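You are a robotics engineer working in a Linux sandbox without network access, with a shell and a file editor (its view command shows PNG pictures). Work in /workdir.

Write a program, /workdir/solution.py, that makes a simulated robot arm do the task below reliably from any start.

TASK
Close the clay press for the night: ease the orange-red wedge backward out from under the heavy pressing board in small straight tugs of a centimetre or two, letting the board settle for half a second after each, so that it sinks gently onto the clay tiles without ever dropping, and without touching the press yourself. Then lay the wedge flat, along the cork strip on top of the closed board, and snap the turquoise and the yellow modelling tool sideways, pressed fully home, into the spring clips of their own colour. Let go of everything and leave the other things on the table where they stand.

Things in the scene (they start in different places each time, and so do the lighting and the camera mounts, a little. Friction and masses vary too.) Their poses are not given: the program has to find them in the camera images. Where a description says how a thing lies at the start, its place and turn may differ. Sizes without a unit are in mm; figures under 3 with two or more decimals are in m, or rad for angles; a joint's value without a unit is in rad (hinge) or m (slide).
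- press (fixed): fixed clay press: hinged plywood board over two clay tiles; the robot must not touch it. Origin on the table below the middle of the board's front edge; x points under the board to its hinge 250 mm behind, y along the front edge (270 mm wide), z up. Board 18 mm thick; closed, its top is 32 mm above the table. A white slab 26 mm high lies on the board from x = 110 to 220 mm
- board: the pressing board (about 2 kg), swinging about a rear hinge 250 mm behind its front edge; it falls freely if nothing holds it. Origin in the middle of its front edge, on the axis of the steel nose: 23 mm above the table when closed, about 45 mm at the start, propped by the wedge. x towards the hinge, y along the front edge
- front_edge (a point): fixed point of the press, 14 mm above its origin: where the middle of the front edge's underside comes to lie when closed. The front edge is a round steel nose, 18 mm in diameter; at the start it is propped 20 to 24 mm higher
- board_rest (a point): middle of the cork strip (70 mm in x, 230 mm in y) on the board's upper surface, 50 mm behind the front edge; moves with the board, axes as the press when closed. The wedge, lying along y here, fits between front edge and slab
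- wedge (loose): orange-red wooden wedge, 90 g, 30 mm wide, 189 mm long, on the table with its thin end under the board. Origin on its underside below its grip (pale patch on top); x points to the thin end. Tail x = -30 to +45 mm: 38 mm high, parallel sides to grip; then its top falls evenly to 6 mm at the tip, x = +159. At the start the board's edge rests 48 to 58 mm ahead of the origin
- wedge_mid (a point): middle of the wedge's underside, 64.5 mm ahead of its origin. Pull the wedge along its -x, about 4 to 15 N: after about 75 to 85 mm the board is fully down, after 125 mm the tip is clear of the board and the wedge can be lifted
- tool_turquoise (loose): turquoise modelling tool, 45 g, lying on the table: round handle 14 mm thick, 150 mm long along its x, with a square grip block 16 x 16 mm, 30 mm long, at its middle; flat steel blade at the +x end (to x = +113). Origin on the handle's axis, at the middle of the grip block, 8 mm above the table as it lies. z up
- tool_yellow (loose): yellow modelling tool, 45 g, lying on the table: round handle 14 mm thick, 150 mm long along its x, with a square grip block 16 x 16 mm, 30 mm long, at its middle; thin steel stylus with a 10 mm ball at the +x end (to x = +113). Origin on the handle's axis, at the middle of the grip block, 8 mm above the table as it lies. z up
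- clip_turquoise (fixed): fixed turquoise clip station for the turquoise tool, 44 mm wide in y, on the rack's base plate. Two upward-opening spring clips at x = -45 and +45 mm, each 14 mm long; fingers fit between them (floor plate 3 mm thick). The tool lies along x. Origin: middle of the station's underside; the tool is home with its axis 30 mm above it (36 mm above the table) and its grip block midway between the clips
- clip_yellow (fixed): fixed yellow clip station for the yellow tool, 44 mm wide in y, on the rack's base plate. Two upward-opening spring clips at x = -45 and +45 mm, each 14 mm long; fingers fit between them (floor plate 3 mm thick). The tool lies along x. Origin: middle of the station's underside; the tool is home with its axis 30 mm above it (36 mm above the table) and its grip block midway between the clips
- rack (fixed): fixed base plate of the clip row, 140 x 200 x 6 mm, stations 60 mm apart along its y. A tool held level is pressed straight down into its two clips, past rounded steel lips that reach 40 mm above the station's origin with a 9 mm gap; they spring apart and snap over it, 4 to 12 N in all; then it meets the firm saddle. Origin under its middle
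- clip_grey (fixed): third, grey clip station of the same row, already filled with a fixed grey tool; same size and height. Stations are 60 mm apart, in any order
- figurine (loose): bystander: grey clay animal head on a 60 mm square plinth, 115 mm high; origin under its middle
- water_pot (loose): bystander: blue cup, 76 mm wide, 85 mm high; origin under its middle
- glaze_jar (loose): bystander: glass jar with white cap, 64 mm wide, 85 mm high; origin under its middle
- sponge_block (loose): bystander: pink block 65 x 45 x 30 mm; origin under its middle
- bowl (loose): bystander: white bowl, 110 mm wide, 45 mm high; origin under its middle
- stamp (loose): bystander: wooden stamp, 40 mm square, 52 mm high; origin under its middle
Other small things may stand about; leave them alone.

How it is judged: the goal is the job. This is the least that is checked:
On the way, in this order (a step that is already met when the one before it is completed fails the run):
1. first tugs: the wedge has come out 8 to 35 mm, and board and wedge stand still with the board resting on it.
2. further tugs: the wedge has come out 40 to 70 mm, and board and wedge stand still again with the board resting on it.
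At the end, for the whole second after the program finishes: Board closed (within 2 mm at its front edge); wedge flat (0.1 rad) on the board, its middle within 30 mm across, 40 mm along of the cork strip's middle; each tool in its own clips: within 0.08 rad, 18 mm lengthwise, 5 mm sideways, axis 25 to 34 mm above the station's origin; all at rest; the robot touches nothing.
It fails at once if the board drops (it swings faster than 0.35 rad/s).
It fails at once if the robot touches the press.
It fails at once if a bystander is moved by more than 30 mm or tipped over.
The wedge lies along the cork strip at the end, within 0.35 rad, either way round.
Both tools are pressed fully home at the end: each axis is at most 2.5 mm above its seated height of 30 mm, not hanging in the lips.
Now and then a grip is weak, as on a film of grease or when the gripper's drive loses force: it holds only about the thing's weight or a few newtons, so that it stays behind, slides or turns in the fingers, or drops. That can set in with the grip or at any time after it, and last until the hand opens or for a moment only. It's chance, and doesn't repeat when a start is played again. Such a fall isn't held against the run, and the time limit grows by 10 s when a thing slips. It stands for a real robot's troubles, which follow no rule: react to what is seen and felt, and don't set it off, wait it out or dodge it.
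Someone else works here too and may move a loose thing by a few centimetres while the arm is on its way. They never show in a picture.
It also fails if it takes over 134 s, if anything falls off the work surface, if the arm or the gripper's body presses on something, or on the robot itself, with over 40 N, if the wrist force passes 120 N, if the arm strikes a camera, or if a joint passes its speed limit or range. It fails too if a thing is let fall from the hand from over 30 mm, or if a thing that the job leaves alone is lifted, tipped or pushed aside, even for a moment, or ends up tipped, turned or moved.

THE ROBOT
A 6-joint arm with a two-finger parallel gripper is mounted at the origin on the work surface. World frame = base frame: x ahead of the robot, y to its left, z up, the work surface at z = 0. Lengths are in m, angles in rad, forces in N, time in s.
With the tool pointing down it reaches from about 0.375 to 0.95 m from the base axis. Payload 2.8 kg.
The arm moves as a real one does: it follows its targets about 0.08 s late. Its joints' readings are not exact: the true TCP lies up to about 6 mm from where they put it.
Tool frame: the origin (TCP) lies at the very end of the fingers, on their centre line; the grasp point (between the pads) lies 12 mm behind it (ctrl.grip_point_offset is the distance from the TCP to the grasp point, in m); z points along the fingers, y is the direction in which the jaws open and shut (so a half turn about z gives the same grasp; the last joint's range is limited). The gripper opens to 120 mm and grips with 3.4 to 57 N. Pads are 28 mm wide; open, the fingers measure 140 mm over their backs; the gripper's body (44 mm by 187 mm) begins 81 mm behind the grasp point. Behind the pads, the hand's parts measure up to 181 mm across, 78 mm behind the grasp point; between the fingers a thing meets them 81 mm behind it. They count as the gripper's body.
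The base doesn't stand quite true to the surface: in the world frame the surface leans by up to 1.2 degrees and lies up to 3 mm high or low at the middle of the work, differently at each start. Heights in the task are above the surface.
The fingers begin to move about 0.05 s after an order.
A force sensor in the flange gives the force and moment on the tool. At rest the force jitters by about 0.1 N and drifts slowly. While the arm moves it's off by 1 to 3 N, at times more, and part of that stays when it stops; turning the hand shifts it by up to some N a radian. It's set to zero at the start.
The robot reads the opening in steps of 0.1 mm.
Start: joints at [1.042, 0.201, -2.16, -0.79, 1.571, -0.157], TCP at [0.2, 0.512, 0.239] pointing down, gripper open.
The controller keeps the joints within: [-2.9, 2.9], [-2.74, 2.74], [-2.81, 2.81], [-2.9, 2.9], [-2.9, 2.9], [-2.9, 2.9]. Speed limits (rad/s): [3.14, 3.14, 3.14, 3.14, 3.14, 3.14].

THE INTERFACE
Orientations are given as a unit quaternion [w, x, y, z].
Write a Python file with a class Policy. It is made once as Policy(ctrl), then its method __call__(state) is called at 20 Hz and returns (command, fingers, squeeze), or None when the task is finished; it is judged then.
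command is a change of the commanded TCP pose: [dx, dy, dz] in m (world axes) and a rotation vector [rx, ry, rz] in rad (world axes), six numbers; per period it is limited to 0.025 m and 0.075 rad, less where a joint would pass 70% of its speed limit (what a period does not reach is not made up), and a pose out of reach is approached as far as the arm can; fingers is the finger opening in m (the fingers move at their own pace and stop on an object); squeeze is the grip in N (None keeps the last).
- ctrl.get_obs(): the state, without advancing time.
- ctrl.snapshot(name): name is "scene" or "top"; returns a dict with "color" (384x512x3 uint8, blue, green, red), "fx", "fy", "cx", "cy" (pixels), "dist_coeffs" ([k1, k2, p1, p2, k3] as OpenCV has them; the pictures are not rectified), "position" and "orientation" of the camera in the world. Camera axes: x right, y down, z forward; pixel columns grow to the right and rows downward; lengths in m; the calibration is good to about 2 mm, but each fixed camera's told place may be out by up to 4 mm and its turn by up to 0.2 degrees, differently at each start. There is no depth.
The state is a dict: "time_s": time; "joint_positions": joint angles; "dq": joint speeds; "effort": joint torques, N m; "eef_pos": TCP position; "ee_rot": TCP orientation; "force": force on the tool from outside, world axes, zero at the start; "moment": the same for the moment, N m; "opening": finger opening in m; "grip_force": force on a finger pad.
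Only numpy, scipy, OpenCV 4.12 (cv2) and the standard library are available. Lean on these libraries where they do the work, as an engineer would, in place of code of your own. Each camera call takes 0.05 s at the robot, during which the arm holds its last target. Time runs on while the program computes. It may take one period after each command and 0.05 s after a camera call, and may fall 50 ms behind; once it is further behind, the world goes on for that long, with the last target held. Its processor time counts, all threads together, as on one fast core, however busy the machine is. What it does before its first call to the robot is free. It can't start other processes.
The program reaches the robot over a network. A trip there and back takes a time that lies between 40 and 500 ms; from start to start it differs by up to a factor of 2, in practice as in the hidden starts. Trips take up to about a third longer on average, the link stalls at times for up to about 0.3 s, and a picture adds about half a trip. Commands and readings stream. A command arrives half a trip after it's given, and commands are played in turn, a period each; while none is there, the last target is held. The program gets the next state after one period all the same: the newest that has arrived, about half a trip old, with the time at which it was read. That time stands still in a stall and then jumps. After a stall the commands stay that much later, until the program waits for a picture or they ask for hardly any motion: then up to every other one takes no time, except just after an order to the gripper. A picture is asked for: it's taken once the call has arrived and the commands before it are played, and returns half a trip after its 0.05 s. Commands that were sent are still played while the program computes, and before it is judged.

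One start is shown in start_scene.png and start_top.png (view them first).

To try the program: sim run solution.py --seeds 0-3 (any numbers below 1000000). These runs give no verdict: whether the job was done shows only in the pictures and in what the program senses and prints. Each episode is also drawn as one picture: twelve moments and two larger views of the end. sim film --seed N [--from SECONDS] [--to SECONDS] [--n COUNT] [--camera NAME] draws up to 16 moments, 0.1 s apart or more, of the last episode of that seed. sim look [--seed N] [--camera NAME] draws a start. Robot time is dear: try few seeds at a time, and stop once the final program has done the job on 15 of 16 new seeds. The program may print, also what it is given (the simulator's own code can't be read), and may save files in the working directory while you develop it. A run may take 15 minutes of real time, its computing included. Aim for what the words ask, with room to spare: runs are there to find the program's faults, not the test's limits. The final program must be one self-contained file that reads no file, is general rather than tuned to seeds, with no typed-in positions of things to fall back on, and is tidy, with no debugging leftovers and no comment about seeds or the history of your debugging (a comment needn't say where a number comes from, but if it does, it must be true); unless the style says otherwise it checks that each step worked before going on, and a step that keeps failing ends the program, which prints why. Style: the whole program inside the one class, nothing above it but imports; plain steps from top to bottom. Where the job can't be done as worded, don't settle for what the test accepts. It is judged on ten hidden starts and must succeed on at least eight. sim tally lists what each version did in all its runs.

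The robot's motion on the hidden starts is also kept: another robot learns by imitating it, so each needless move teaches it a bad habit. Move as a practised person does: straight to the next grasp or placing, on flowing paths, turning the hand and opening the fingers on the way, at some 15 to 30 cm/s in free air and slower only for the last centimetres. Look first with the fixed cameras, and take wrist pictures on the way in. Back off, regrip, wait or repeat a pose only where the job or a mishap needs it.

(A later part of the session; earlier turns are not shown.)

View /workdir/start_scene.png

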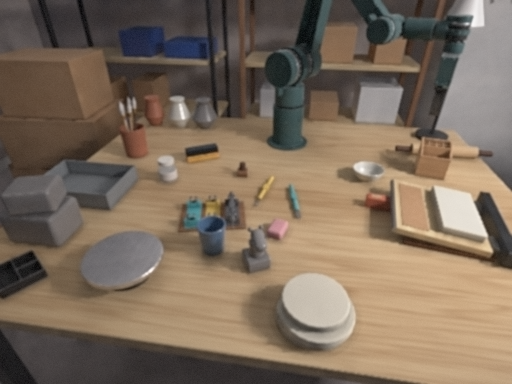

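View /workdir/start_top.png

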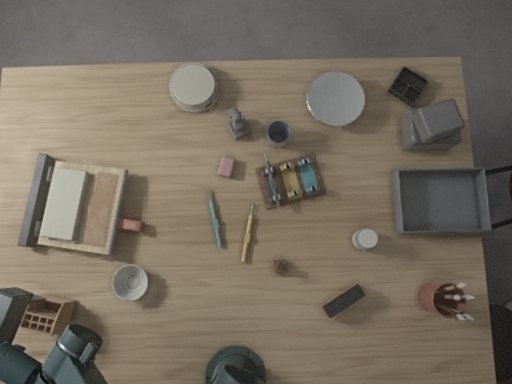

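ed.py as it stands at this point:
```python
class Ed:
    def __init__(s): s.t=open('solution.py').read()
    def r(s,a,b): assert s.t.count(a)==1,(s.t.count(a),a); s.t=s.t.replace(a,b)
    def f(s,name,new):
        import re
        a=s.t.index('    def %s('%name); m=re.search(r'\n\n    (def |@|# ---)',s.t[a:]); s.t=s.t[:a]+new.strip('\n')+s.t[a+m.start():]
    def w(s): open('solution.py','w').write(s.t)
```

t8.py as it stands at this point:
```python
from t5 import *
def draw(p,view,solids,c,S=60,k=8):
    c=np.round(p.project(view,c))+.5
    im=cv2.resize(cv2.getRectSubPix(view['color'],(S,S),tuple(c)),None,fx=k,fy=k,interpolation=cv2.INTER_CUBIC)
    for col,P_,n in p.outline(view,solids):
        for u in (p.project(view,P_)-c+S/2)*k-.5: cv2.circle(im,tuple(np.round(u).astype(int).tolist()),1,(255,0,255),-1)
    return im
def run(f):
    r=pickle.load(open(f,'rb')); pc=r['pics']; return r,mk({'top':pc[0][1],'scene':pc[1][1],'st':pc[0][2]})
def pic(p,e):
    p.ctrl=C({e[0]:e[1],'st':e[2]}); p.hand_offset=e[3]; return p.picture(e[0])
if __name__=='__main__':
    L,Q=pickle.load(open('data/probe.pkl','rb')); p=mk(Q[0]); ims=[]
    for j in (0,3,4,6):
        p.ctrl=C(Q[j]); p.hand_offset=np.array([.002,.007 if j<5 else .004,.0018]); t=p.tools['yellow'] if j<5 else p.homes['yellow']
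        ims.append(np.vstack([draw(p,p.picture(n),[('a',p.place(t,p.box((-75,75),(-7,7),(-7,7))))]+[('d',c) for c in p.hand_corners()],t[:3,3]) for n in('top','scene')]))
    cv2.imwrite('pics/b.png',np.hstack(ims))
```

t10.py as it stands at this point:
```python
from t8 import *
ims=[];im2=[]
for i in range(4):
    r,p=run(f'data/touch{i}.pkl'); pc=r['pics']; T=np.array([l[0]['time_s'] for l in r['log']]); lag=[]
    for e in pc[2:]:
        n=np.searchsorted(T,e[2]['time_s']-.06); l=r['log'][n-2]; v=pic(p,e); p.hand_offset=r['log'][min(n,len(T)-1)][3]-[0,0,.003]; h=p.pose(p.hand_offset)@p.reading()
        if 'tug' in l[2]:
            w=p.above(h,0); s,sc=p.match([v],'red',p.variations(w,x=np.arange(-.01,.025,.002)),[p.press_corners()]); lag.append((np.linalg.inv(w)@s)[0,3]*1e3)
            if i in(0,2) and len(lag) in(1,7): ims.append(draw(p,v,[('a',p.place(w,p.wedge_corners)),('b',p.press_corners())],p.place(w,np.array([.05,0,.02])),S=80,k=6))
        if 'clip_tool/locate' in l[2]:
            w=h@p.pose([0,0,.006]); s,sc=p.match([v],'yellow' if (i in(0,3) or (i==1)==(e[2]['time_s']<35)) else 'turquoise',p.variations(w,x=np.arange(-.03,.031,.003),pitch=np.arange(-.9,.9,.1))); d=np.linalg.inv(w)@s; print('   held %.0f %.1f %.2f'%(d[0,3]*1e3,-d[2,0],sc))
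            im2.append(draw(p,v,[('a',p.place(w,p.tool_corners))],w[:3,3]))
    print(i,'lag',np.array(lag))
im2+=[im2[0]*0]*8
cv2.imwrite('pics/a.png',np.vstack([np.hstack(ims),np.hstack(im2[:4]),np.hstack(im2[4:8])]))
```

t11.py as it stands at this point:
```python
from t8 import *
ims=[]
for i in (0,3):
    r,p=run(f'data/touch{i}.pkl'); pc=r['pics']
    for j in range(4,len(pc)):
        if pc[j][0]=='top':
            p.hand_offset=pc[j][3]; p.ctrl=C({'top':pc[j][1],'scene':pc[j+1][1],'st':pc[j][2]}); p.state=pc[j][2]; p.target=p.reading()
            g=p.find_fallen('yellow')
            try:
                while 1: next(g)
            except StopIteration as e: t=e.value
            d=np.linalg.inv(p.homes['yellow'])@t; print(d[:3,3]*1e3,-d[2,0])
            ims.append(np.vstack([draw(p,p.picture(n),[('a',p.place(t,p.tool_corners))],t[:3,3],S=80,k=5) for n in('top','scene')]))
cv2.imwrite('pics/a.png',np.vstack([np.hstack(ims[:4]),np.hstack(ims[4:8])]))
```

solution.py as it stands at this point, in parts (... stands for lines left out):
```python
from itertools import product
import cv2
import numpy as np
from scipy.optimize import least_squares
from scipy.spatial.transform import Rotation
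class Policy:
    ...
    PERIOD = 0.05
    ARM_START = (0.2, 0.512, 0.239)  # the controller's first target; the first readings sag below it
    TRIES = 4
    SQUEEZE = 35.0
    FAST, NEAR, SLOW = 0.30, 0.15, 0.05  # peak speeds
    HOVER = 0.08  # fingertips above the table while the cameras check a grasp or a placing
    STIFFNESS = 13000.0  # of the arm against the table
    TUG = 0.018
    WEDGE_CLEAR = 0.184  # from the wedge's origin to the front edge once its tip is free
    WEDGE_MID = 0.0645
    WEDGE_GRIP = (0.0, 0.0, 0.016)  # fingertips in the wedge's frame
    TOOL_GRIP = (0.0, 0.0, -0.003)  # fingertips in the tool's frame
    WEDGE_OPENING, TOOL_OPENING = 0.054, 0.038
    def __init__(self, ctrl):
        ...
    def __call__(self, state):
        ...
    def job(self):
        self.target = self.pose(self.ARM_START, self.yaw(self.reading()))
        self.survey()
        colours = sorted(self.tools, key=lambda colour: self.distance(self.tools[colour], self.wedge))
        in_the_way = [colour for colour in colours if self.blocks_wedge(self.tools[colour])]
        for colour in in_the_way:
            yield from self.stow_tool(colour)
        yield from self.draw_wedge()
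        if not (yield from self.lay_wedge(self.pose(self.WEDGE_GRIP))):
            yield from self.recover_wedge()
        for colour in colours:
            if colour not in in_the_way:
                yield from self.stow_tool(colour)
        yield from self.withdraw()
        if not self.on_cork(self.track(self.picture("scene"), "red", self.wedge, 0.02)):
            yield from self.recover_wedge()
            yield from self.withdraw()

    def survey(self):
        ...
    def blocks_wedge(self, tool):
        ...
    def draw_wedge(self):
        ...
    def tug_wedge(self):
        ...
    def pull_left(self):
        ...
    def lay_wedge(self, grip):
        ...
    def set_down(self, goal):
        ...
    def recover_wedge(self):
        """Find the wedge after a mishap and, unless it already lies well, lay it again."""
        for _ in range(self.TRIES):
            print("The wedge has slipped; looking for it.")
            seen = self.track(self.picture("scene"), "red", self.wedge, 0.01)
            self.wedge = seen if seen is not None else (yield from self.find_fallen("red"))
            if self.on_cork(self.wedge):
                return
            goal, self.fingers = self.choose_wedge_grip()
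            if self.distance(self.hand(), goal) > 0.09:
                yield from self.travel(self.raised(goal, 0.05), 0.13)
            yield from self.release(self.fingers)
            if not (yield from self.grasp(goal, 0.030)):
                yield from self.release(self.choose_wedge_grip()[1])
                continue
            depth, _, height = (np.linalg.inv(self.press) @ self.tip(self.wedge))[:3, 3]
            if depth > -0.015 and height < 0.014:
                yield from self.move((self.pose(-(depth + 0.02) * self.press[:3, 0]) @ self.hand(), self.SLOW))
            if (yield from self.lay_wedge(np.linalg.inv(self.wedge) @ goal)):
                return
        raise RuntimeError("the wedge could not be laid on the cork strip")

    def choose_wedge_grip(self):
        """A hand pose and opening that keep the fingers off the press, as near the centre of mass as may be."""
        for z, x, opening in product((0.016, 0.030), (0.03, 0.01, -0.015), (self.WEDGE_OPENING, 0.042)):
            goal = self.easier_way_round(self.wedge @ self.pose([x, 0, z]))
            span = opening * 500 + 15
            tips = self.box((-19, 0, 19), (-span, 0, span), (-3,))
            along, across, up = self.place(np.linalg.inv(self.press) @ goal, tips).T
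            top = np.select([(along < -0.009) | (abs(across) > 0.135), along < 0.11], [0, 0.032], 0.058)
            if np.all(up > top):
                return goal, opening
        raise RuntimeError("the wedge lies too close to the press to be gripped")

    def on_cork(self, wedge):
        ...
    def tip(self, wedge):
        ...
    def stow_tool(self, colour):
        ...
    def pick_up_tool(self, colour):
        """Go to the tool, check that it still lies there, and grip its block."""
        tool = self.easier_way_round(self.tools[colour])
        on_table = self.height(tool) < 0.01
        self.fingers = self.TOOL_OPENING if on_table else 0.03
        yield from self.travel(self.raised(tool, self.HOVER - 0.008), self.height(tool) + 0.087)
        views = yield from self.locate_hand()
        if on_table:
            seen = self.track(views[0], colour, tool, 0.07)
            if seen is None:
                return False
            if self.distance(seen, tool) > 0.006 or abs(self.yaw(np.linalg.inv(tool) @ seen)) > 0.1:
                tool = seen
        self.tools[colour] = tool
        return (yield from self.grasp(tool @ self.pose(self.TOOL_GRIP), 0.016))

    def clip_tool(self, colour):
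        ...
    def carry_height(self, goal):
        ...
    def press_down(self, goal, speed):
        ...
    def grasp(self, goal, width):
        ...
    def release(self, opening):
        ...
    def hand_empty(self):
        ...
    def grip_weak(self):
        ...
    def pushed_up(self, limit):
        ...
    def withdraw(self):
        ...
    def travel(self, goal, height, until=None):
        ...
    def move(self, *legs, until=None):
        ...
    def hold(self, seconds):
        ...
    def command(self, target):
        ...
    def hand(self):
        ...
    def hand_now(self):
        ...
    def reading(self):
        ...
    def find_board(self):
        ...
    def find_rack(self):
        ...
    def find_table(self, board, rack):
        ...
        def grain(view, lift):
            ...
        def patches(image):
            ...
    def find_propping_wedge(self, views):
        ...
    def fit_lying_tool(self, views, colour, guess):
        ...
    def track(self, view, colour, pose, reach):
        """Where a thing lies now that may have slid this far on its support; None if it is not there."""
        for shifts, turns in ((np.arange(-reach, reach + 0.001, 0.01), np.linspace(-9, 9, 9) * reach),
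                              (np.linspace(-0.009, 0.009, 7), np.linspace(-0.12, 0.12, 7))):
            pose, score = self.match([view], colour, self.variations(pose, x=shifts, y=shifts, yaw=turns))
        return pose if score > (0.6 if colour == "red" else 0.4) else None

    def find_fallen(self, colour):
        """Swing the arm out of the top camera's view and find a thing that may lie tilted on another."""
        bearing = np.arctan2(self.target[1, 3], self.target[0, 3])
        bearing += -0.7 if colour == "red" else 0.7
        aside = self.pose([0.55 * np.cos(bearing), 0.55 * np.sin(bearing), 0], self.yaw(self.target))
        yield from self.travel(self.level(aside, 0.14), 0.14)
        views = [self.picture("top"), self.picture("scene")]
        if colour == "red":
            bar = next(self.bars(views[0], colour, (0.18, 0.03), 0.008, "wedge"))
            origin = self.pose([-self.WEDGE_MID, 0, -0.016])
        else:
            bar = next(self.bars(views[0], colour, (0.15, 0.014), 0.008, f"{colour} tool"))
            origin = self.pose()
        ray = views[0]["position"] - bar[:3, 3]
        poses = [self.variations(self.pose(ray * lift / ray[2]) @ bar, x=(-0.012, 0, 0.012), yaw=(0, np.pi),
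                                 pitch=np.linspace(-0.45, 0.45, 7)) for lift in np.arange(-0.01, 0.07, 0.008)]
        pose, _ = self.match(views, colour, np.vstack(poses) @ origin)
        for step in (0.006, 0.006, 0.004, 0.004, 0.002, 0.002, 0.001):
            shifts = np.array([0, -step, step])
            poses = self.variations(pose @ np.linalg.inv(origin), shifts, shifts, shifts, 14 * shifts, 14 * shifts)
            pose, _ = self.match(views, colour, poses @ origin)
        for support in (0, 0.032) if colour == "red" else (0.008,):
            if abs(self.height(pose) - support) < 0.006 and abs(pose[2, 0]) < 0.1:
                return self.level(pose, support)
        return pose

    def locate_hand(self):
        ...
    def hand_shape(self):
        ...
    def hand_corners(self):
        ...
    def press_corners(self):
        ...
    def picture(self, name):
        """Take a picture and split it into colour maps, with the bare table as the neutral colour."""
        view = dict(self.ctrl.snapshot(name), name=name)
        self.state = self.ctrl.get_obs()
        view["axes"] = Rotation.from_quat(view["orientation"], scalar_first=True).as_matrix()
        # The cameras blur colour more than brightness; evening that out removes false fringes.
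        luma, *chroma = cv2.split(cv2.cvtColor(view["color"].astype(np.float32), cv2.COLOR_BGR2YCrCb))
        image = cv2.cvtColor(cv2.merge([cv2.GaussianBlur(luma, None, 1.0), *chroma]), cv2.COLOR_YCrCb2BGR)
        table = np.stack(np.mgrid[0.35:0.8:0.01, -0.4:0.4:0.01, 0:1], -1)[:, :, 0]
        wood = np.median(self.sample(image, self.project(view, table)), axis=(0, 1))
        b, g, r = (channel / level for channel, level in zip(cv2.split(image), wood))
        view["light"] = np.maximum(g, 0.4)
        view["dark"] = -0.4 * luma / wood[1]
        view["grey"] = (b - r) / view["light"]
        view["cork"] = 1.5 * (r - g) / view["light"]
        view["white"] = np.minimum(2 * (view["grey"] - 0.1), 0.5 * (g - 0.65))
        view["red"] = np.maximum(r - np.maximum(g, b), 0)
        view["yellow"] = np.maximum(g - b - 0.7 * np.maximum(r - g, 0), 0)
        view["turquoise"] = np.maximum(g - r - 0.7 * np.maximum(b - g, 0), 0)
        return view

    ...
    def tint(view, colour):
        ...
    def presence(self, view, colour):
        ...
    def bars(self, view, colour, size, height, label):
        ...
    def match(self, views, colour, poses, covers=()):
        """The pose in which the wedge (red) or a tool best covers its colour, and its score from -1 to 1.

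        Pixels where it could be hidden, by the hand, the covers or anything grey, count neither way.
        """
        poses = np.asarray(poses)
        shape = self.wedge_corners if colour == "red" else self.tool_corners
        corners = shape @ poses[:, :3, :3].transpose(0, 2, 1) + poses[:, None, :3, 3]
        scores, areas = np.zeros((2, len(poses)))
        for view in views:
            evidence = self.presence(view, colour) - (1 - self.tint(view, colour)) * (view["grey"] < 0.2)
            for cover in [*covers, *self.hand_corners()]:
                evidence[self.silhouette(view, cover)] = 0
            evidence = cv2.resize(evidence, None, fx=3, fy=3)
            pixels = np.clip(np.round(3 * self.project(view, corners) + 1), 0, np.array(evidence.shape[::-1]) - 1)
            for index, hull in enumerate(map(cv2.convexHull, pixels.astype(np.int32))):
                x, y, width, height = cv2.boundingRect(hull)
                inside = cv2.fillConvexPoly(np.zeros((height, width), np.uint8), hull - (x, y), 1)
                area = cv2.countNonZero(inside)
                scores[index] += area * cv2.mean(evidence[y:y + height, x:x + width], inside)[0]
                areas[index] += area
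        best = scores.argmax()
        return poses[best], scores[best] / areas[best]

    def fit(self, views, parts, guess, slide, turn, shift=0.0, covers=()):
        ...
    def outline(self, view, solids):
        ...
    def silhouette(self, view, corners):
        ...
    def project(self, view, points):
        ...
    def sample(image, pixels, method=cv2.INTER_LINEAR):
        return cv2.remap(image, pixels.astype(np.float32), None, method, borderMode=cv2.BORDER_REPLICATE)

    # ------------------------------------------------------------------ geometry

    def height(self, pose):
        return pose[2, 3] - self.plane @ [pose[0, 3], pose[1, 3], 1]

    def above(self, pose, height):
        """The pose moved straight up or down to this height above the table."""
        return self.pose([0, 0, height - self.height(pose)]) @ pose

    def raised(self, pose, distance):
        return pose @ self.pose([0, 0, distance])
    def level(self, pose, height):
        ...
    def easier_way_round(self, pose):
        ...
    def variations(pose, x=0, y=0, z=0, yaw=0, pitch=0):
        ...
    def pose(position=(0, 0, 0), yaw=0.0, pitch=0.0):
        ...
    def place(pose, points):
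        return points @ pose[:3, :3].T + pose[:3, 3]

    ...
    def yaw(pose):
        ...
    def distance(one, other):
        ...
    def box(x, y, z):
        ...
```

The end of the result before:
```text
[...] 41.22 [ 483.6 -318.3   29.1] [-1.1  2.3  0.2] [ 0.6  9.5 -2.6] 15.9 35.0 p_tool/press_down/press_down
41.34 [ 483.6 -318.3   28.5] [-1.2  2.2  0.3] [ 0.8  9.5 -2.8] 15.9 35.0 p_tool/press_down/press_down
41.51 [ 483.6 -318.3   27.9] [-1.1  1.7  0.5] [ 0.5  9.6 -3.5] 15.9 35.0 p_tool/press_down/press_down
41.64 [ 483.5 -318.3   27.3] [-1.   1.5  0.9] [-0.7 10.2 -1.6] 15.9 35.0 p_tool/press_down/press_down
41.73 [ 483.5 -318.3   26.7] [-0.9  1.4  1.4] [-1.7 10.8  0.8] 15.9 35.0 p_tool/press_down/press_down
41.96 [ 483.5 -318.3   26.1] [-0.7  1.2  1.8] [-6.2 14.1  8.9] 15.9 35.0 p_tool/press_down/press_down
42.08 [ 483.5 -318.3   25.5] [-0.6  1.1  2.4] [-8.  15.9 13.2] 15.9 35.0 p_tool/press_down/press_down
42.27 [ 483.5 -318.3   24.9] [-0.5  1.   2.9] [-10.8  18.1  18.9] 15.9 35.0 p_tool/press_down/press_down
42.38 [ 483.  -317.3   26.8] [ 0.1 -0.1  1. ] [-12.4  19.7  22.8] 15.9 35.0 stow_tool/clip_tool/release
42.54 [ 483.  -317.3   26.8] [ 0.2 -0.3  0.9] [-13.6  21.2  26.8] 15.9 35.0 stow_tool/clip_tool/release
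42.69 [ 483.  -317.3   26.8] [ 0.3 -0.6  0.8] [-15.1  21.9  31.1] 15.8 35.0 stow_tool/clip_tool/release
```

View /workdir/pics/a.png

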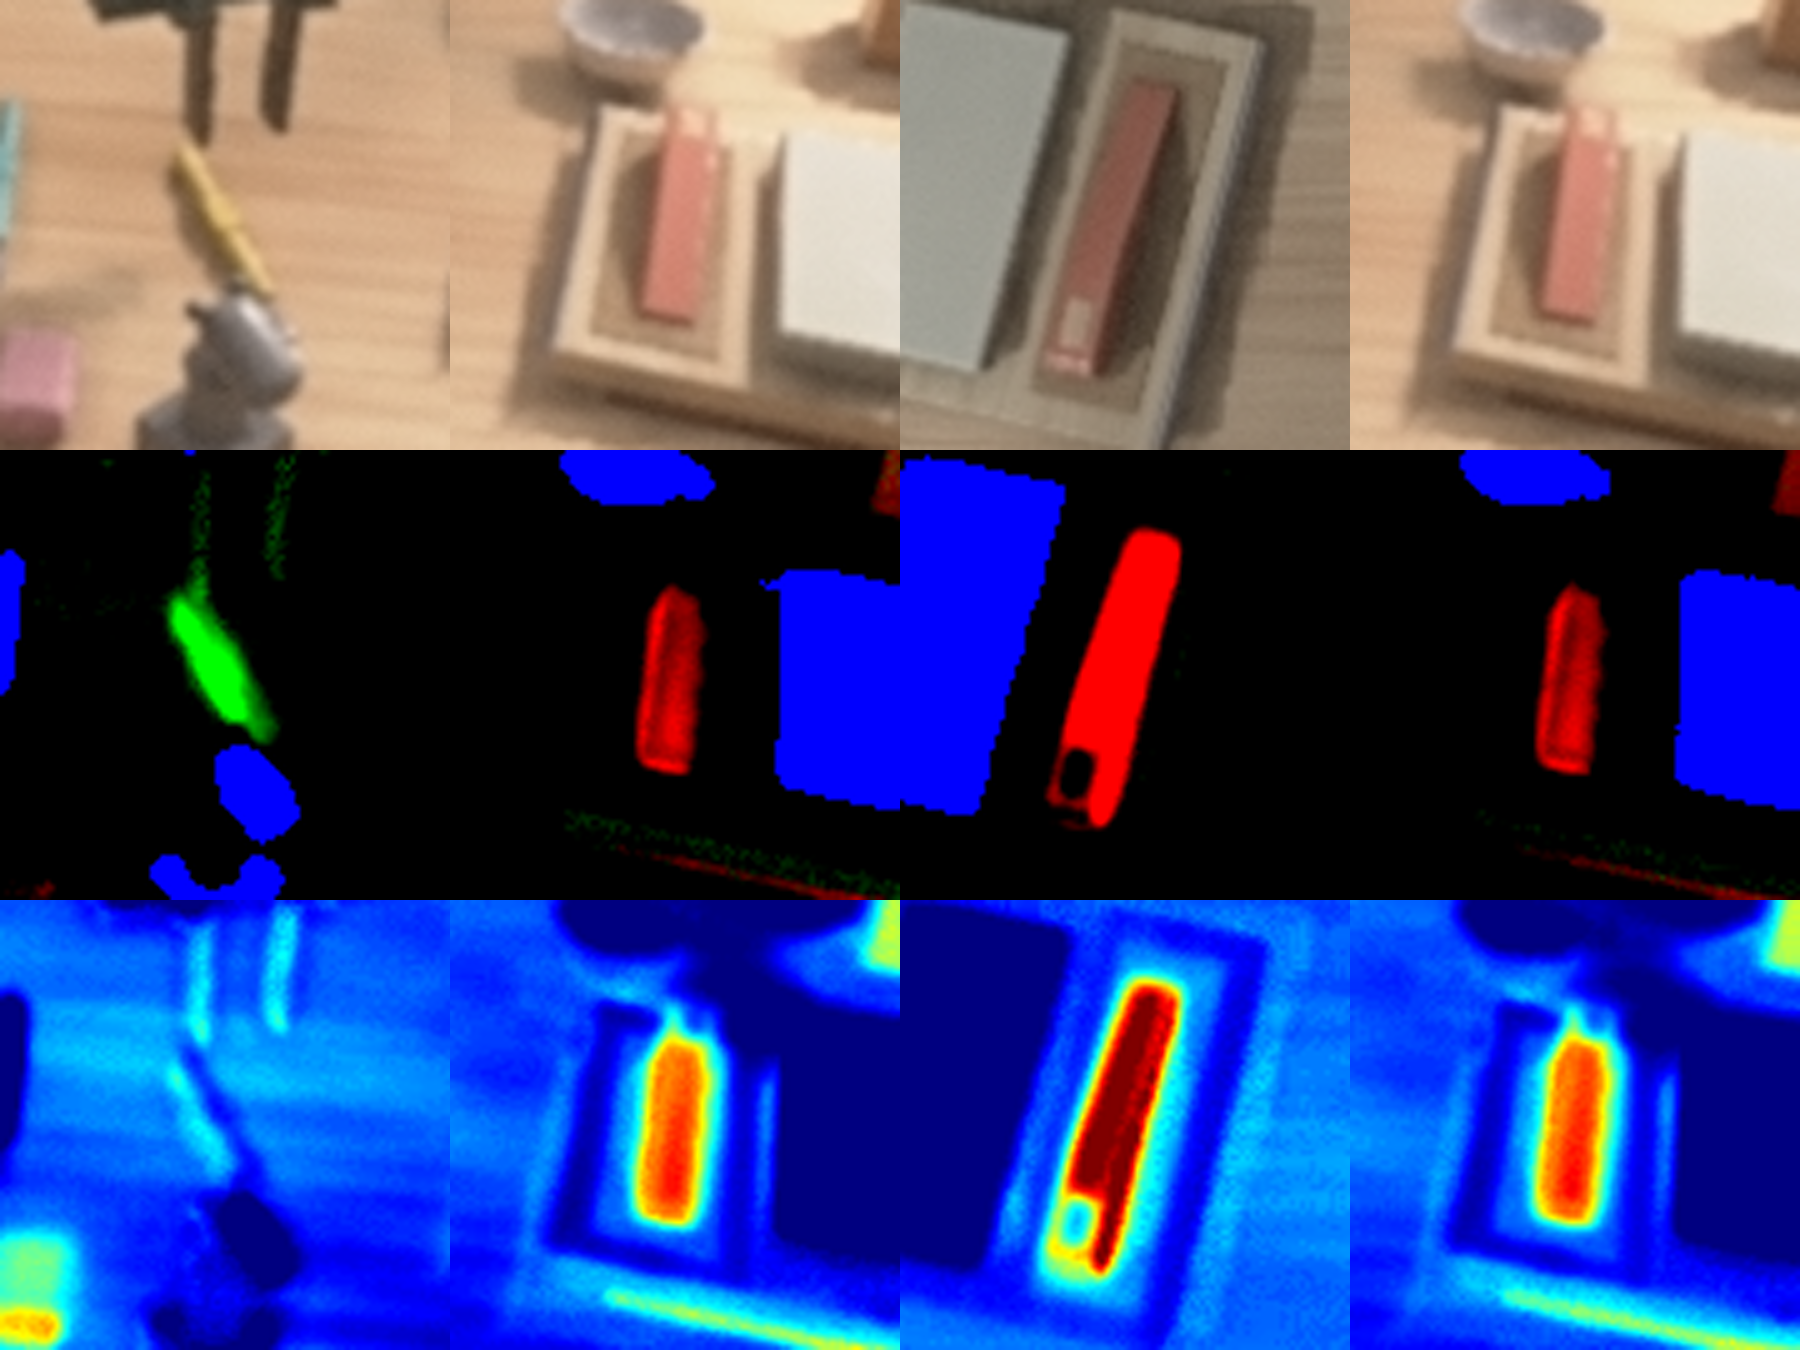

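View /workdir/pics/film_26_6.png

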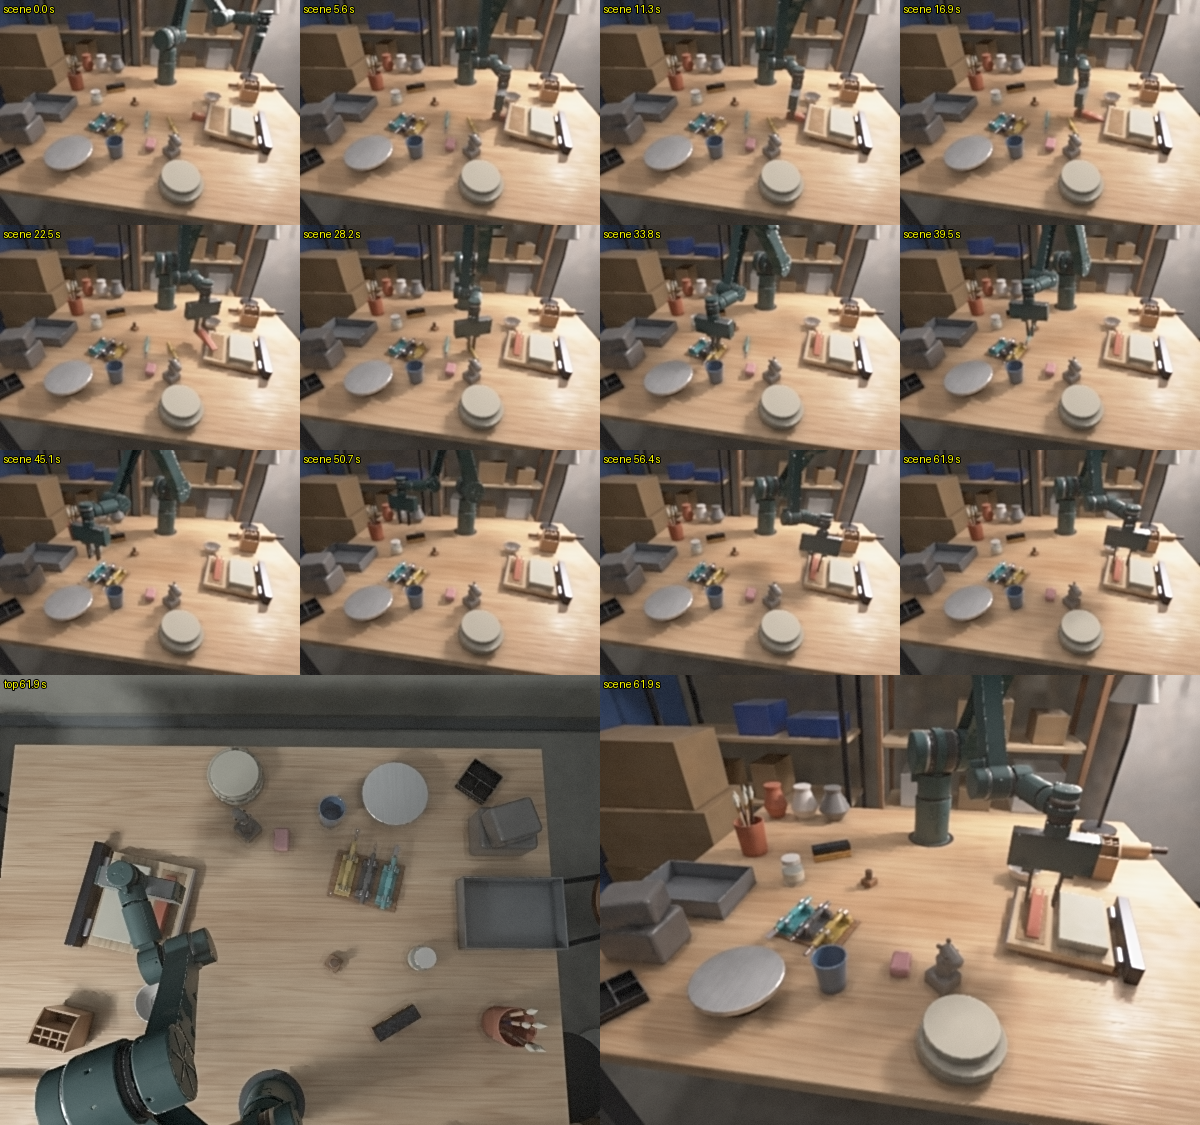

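```bash
cd /workdir; python3 - <<'E'
from ed import *; e=Ed()
e.r('np.maximum(r - np.maximum(g, b), 0)','np.maximum(r - g - 0.5 * np.maximum(b - g, 0), 0)')
e.r('''            evidence = self.presence(view, colour) - (1 - self.tint(view, colour)) * (view["grey"] < 0.2)
''','''            in_sight = cv2.dilate(view["grey"], np.ones((3, 3))) < 0.2
            evidence = self.presence(view, colour) - 0.4 * (1 - self.tint(view, colour)) * in_sight
''')
e.r('its score from -1 to 1','its score (1 at best)')
e.f('track','''
    def track(self, views, colour, pose, reach):
        """Where a thing lies now that may have slid this far on its support; None if it is not there."""
        for shifts, turns in ((np.arange(-reach, reach + 0.001, 0.01), np.linspace(-9, 9, 9) * reach),
                              (np.linspace(-0.009, 0.009, 7), np.linspace(-0.12, 0.12, 7)),
                              (np.linspace(-0.003, 0.003, 5), np.linspace(-0.04, 0.04, 5))):
            pose, score = self.match(views, colour, self.variations(pose, x=shifts, y=shifts, yaw=turns))
        return pose if score > (0.55 if colour == "red" else 0.4) / len(views) ** 2 else None
''')
e.r('''        if not self.on_cork(self.track(self.picture("scene"), "red", self.wedge, 0.02)):''','''        if not self.on_cork(self.track([self.picture("top")], "red", self.wedge, 0.02)):''')
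e.t=e.t.replace('self.track(self.picture("scene"),','self.track([self.picture("scene")],')
a=e.t.index('        if on_table:\n'); b=e.t.index('        self.tools[colour] = tool\n')
e.t=e.t[:a]+'''        if on_table and self.has_moved(views[0], colour):
            tool = self.track([views[0], *(views[1:] or [self.picture("top")])], colour, tool, 0.07)
            if tool is None:
                return False
'''+e.t[b:]
e.r('''    def find_fallen(''','''    def has_moved(self, view, colour):
        """Whether the scene camera shows a tool neither where it is believed to be nor as at the start."""
        tool = self.tools[colour]
        now, before = (self.track([one], colour, tool, 0.02) for one in (view, self.start_views["scene"]))
        return now is None or all(np.abs(self.place(now - known, self.tool_corners)).max() > 0.006
                                  for known in (tool, before) if known is not None)

    def find_fallen(''')
e.r('''            along, across, up = self.place(np.linalg.inv(self.press) @ goal, tips).T
            top = np.select([(along < -0.009) | (abs(across) > 0.135), along < 0.11], [0, 0.032], 0.058)
            if np.all(up > top):''','''            if np.all(self.headroom(self.place(goal, tips)) > 0):''')
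e.r('''    def above(self''','''    def headroom(self, points):
        """How far points are above whatever is under them: table, closed board, slab, rack or clip post."""
        x, y, z = self.place(np.linalg.inv(self.press), points).T
        board = (abs(x - 0.12) < 0.13) & (abs(y) < 0.135)
        slab = (abs(x - 0.165) < 0.055) & (abs(y) < 0.11)
        x, y, _ = self.place(np.linalg.inv(self.rack), points).T
        plate = (abs(x) < 0.07) & (abs(y) < 0.1)
        post = plate & (abs(abs(x) - 0.045) < 0.007) & (abs((y + 0.03) % 0.06 - 0.03) < 0.022)
        return (z - np.select([slab, board, post, plate], [0.058, 0.032, 0.028, 0.006])).T

    def above(self''')
e.r('''        return points @ pose[:3, :3].T + pose[:3, 3]''','''        """Points given in a pose's frame, or in each of a stack of poses, as world points."""
        return points @ pose[..., :3, :3].mT + pose[..., None, :3, 3]''')
e.r('''shape @ poses[:, :3, :3].transpose(0, 2, 1) + poses[:, None, :3, 3]''','self.place(poses, shape)')
e.r("        poses = np.asarray(poses)\n","")
e.r('''            origin = self.pose([-self.WEDGE_MID, 0, -0.016])
''','''            origin, underside = self.pose([-self.WEDGE_MID, 0, -0.016]), self.box(range(-30, 160, 9), (0,), (0,))
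''')
e.r('''            origin = self.pose()
''','''            origin, underside = self.pose(), self.box(range(-75, 76, 10), (0,), (-7,))

        def best(middles):
            poses = middles @ origin
            gap = self.headroom(self.place(poses, underside)).min(1)
            resting = (gap > -0.005) & (gap < (0.006 if colour == "red" else 0.025))
            return self.match(views, colour, poses[resting])[0]

''')
e.r('pose, _ = self.match(views, colour, np.vstack(poses) @ origin)','pose = best(np.vstack(poses))')
e.r('''            poses = self.variations(pose @ np.linalg.inv(origin), shifts, shifts, shifts, 14 * shifts, 14 * shifts)
            pose, _ = self.match(views, colour, poses @ origin)''','''            pose = best(self.variations(pose @ np.linalg.inv(origin), shifts, shifts, shifts, 14 * shifts, 14 * shifts))''')
e.r('''        for support in (0, 0.032) if colour == "red" else (0.008,):
            if abs(self.height(pose) - support) < 0.006 and abs(pose[2, 0]) < 0.1:
                return self.level(pose, support)
        return pose''','''        supports = -self.headroom(self.place(self.level(pose, 0), underside))
        return self.level(pose, supports.max()) if np.ptp(supports) < 0.002 else pose''')
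e.w()
E
cat > t12.py <<'E'
from t8 import *
rng=np.random.default_rng(0); o=[]
for i in range(12):
    p=mk(load(i)); e=np.linalg.inv(p.press)@p.wedge; print(e[:2,3]*1e3,end=' ')
    for c,t in p.tools.items():
        q=p.track([p.start_views['scene']],c,t@p.pose([*rng.uniform(-.03,.03,2),0],rng.uniform(-.3,.3)),.07); e=np.linalg.inv(t)@q; o.append([*e[:2,3]*1e3,p.yaw(e)*57,p.sc[-1]*100])
print(); print(np.array(o).T)
E
python3 t12.py; python3 t10.py | grep lag; python3 t11.py
cat > injtail.py <<'E'
    inj=None
    def command(s,t):
        c,f,q=super().command(t)
        import sys; fr=sys._getframe(); n=[]
        while fr: n.append(fr.f_code.co_name); fr=fr.f_back
        if s.inj is None:
            g=np.random.default_rng(int(s.pics[0][1]['position'][0]*1e6)+SALT); s.inj={'lay_wedge':int(g.uniform(14,50)),'clip_tool':int(g.uniform(20,42))}; print(s.inj)
        for k in s.inj:
            if k in n or s.inj[k]<=0:
                s.inj[k]-=1
                if -6<s.inj[k]<=0 and f==0: f=.0315 if k=='lay_wedge' else .0175
        return c,f,q
E
(cat solution.py; echo "VERB=0;SALT=0"; cat devtail.py injtail.py) > dev.py; sim run dev.py --seeds 7-10
```

```text
[-46.3   7.5] [-52.   30.2] [-51.9 -29.8] [-52.3  -3.8] [-51.5  25.8] [-50.   -6.1] [-50.9  15.7] [-44.6 -46.5] [-55.9  -4.7] [-49.8  31.9] [-56.4  14.9] [-47.8 -38.3] 
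[[ -1.8  -3.    5.3   3.2   2.   -4.3   4.    8.5   4.   -6.1   2.4   0.4  -9.2  -7.7 -10.8  -7.   -3.3  -7.6   0.6  -4.7   2.9  -3.1  -2.9   1. ]
 [  1.3  -0.8   2.3   1.1  -1.1  -4.9  -0.8  -1.6   2.6  -1.1  -1.4   2.5  -3.   -1.2  -0.1  -0.4   0.7  -2.2  -5.8  -2.9  -0.6  -1.8   3.6  -0. ]
 [  1.1  -1.6   1.5   3.2  -2.3  -2.    0.7   2.9  -3.2  -1.6  -0.1   0.2  -2.   -2.8  -2.6  -1.3  -2.6  -1.7   0.6  -0.8  -2.7   0.3  -0.1  -1.1]
 [ 81.   84.8  91.4  83.1  87.7  83.   84.3  80.3  82.8  88.8  86.8  87.1  68.3  72.8  89.1  79.3  84.8  79.5  91.8  91.4  82.   73.8  90.4  86.2]]
[-26.6   4.2   6. ] 0.4573404096516778
[-28.6   3.4   6.9] 0.4065886538783653
[-27.5   3.2   2. ] 0.4061914115790323
[-25.3   6.1  12.9] 0.4561526648297391
[-30.4  -2.3   8.9] -0.029868299694209816
[-35.8  -0.7   1.1] -0.11349019268345072
[-28.5   1.5   2.3] -0.07575347225669436
[-34.7   0.8   3. ] -0.10363919749943593
seed 7: ran (50.63 s, 0.56 s of it while the program computed)
  peaks (forces smoothed over 0.04 s; joint_speed as a share of its limit): {'wrist_N': 48.81, 'joint_speed': 0.55}
  printed:
    0.8 plane [ 5.  14.3  1.3] wedge [-44.6 -46.5  -0. ] 0.001
    {'lay_wedge': 38, 'clip_tool': 41}
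    4.5 offset [-0.1 -2.  11.2] sup 0.36 err [-0.4  0.5 -1.3]
    The wedge is not held; gripping it again.
    24.2 set True [-0.7 -1.4  2.4]
    27.8 offset [ 1.1 -3.6  6.4] sup 0.51 err [-0.9  0.8 -1.9]
    27.8 track yellow [-7.  -0.1] 0.86
    27.8 track yellow [-10.   0.] 0.88
    31.7 offset [-0.5 -1.3  4.3] sup 0.52 err [0.6 1.7 0.1]
    32.6 press False [ 0.8  0.7 19.9]
    The yellow tool slid in the fingers; gripping it again.
    35.2 press True [ 1.   1.5 12.5]
    38.0 offset [-0.6 -5.3  5.3] sup 0.46 err [ 1.5 -0.5  1.6]
    38.0 track turquoise [-6.   0.3] 0.78
    38.0 track turquoise [-6.   0.3] 0.79
    44.6 press False [ 0.5  0.6 -3.4]
    The turquoise tool slid in the fingers; gripping it again.
    47.5 press True [ 0.4  1.5 12.3]
    49.2 track red [ 5.6 -3.3] 0.80
    data/r_293534.pkl {'lay_wedge/set_down/set_down/release': 46, 'stow_tool/clip_tool/release': 33} weak at [6.2]
seed 8: stopped at 50.07 s: the force at the wrist passed 120 N (50.07 s, 0.72 s of it while the program computed)
  peaks (forces smoothed over 0.04 s; joint_speed as a share of its limit): {'wrist_N': 121.89, 'joint_speed': 0.57}; upsets: ['tool_turquoise was moved 16 mm at 15.2 s']
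  printed:
    1.1 plane [-5.  -3.2 -1.7] wedge [-55.9  -4.7   0. ] -0.000
    {'lay_wedge': 28, 'clip_tool': 36}
    5.3 offset [ 3.7 -2.3  8.6] sup 0.36 err [-0.1  0.5 -0.6]
    The wedge has slipped; looking for it.
    22.6 track red None -0.29
    26.0 fallen red [-55.6 -86.6   0. ] yaw 1.71 pitch 0.00 sc 0.84
    32.5 set True [-0.5  0.6 -2.3]
    35.6 offset [ 6.  -4.3  1.7] sup 0.44 err [-0.6  0.4 -0.3]
    35.6 track turquoise [ 4.6 11.3] 0.78
    35.6 track turquoise [-0.1 -1.5] 0.79
    36.1 track turquoise [-54.6  11.4] 0.68
    40.9 offset [ 4.6 -3.3  3.1] sup 0.28 err [-0.1  1.  -0.5]
    The turquoise tool is not home; looking for it.
    42.1 track turquoise None -0.40
    45.8 fallen turquoise [67.3 39.1  0.1] yaw 0.28 pitch 0.16 sc 0.85
    48.6 offset [ 4.9 -3.7  3.3] sup 0.46 err [ 0.4  0.8 -1.1]
seed 9: stopped at 18.15 s: the force at the wrist passed 120 N (18.15 s, 0.74 s of it while the program computed)
  peaks (forces smoothed over 0.04 s; joint_speed as a share of its limit): {'wrist_N': 126.95, 'joint_speed': 0.45}; upsets: ['tool_turquoise was moved 22 mm at 4.4 s']
  printed:
    0.9 plane [-9.3 -3.7  8. ] wedge [-49.8  31.9   0. ] -0.003
    {'lay_wedge': 44, 'clip_tool': 29}
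    5.9 offset [-2.  -4.6  2.5] sup 0.37 err [-0.7  0.5 -1.6]
    5.9 track yellow [-0.3 -6. ] 0.93
    5.9 track yellow [-0.3 -6. ] 0.94
    10.1 offset [-2.1 -5.7  2.3] sup 0.35 err [ 0.1  1.1 -0.6]
    The yellow tool is not home; looking for it.
    11.2 track yellow None -0.12
    14.5 fallen yellow [  4.4  32.4 -11.8] yaw 0.00 pitch -0.01 sc 0.42
    17.1 offset [-2.5 -5.9  1.6] sup 0.44 err [-1.1  1.1 -2. ]
seed 10: ran (69.28 s, 1.18 s of it while the program computed)
  peaks (forces smoothed over 0.04 s; joint_speed as a share of its limit): {'wrist_N': 40.14, 'joint_speed': 0.55}
  printed:
    0.9 plane [-12.    8.6   6.4] wedge [-56.4  14.9   0. ] -0.000
    {'lay_wedge': 44, 'clip_tool': 26}
    5.5 offset [ 4.2 -3.8  3.4] sup 0.43 err [-0.7  0.5 -1.5]
    5.5 track turquoise [-8.5 -3. ] 0.68
    5.5 track turquoise [-8.5 -3. ] 0.73
    The turquoise tool is not home; looking for it.
    10.6 track turquoise None -0.40
    14.1 fallen turquoise [  0.9 139.2 -29. ] yaw 0.07 pitch 0.00 sc 0.76
    16.5 offset [ 3.2 -5.3  3.2] sup 0.55 err [-0.8  1.2 -1.7]
    16.5 track turquoise [-9.9 -1.5] 0.71
    16.5 track turquoise None -0.11
    17.1 track turquoise [-4.  0.] 0.52
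    The turquoise tool is not home; looking for it.
    22.9 fallen turquoise [-10.5 132.9 -29. ] yaw 0.22 pitch 0.00 sc 0.84
    25.8 offset [ 2.4 -4.7  2.1] sup 0.56 err [-1.   1.1 -1.9]
    25.8 track turquoise [-6.  -1.6] 0.78
    25.8 track turquoise None -0.13
    26.4 track turquoise [-1.4  1.4] 0.54
    30.1 offset [ 1.1 -4.5  1.4] sup 0.48 err [-0.8  1.7 -1.5]
    33.5 press True [ 0.2  0.  -2.4]
    37.5 offset [ 1.7 -2.8 -0.5] sup 0.39 err [-1.4  0.3 -1.8]
    The wedge is not held; gripping it again.
    56.3 set True [-0.7  0.2 -2.4]
    59.4 offset [-0.  -5.6  1. ] sup 0.53 err [-0.9  1.2 -1.6]
    59.4 track yellow [ 9.7 11.7] 0.68
    59.4 track yellow [-1.6 -2.9] 0.86
    59.9 track yellow [6.7 6.7] 0.40
    66.1 press True [-0.3 -0.1 -0.4]
    67.8 track red [2.9 3.1] 0.69
    data/r_362964.pkl {'stow_tool/pick_up_tool/grasp': 46, 'stow_tool/release': 36, 'stow_tool/clip_tool/release': 30} weak at [7.4]
seed 7 drawn, picture: /workdir/pics/film_30_7.png
seed 8 drawn, picture: /workdir/pics/film_30_8.png
seed 9 drawn, picture: /workdir/pics/film_30_9.png
seed 10 drawn, picture: /workdir/pics/film_30_10.png
4 run
Traceback (most recent call last):
  File "/workdir/t10.py", line 9, in <module>
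    if i in(0,2) and len(lag) in(1,7): ims.append(draw(p,v,[('a',p.place(w,p.wedge_corners)),('b',p.press_corners())],p.place(w,np.array([.05,0,.02])),S=80,k=6))
                                                  ~~~~^^^^^^^^^^^^^^^^^^^^^^^^^^^^^^^^^^^^^^^^^^^^^^^^^^^^^^^^^^^^^^^^^^^^^^^^^^^^^^^^^^^^^^^^^^^^^^^^^^^^^^^^^^
  File "/workdir/t8.py", line 4, in draw
    im=cv2.resize(cv2.getRectSubPix(view['color'],(S,S),tuple(c)),None,fx=k,fy=k,interpolation=cv2.INTER_CUBIC)
                  ~~~~~~~~~~~~~~~~~^^^^^^^^^^^^^^^^^^^^^^^^^^^^^^
cv2.error: OpenCV(4.12.0) :-1: error: (-5:Bad argument) in function 'getRectSubPix'
> Overload resolution failed:
>  - Can't parse 'center'. Expected sequence length 2, got 1
>  - Can't parse 'center'. Expected sequence length 2, got 1
```

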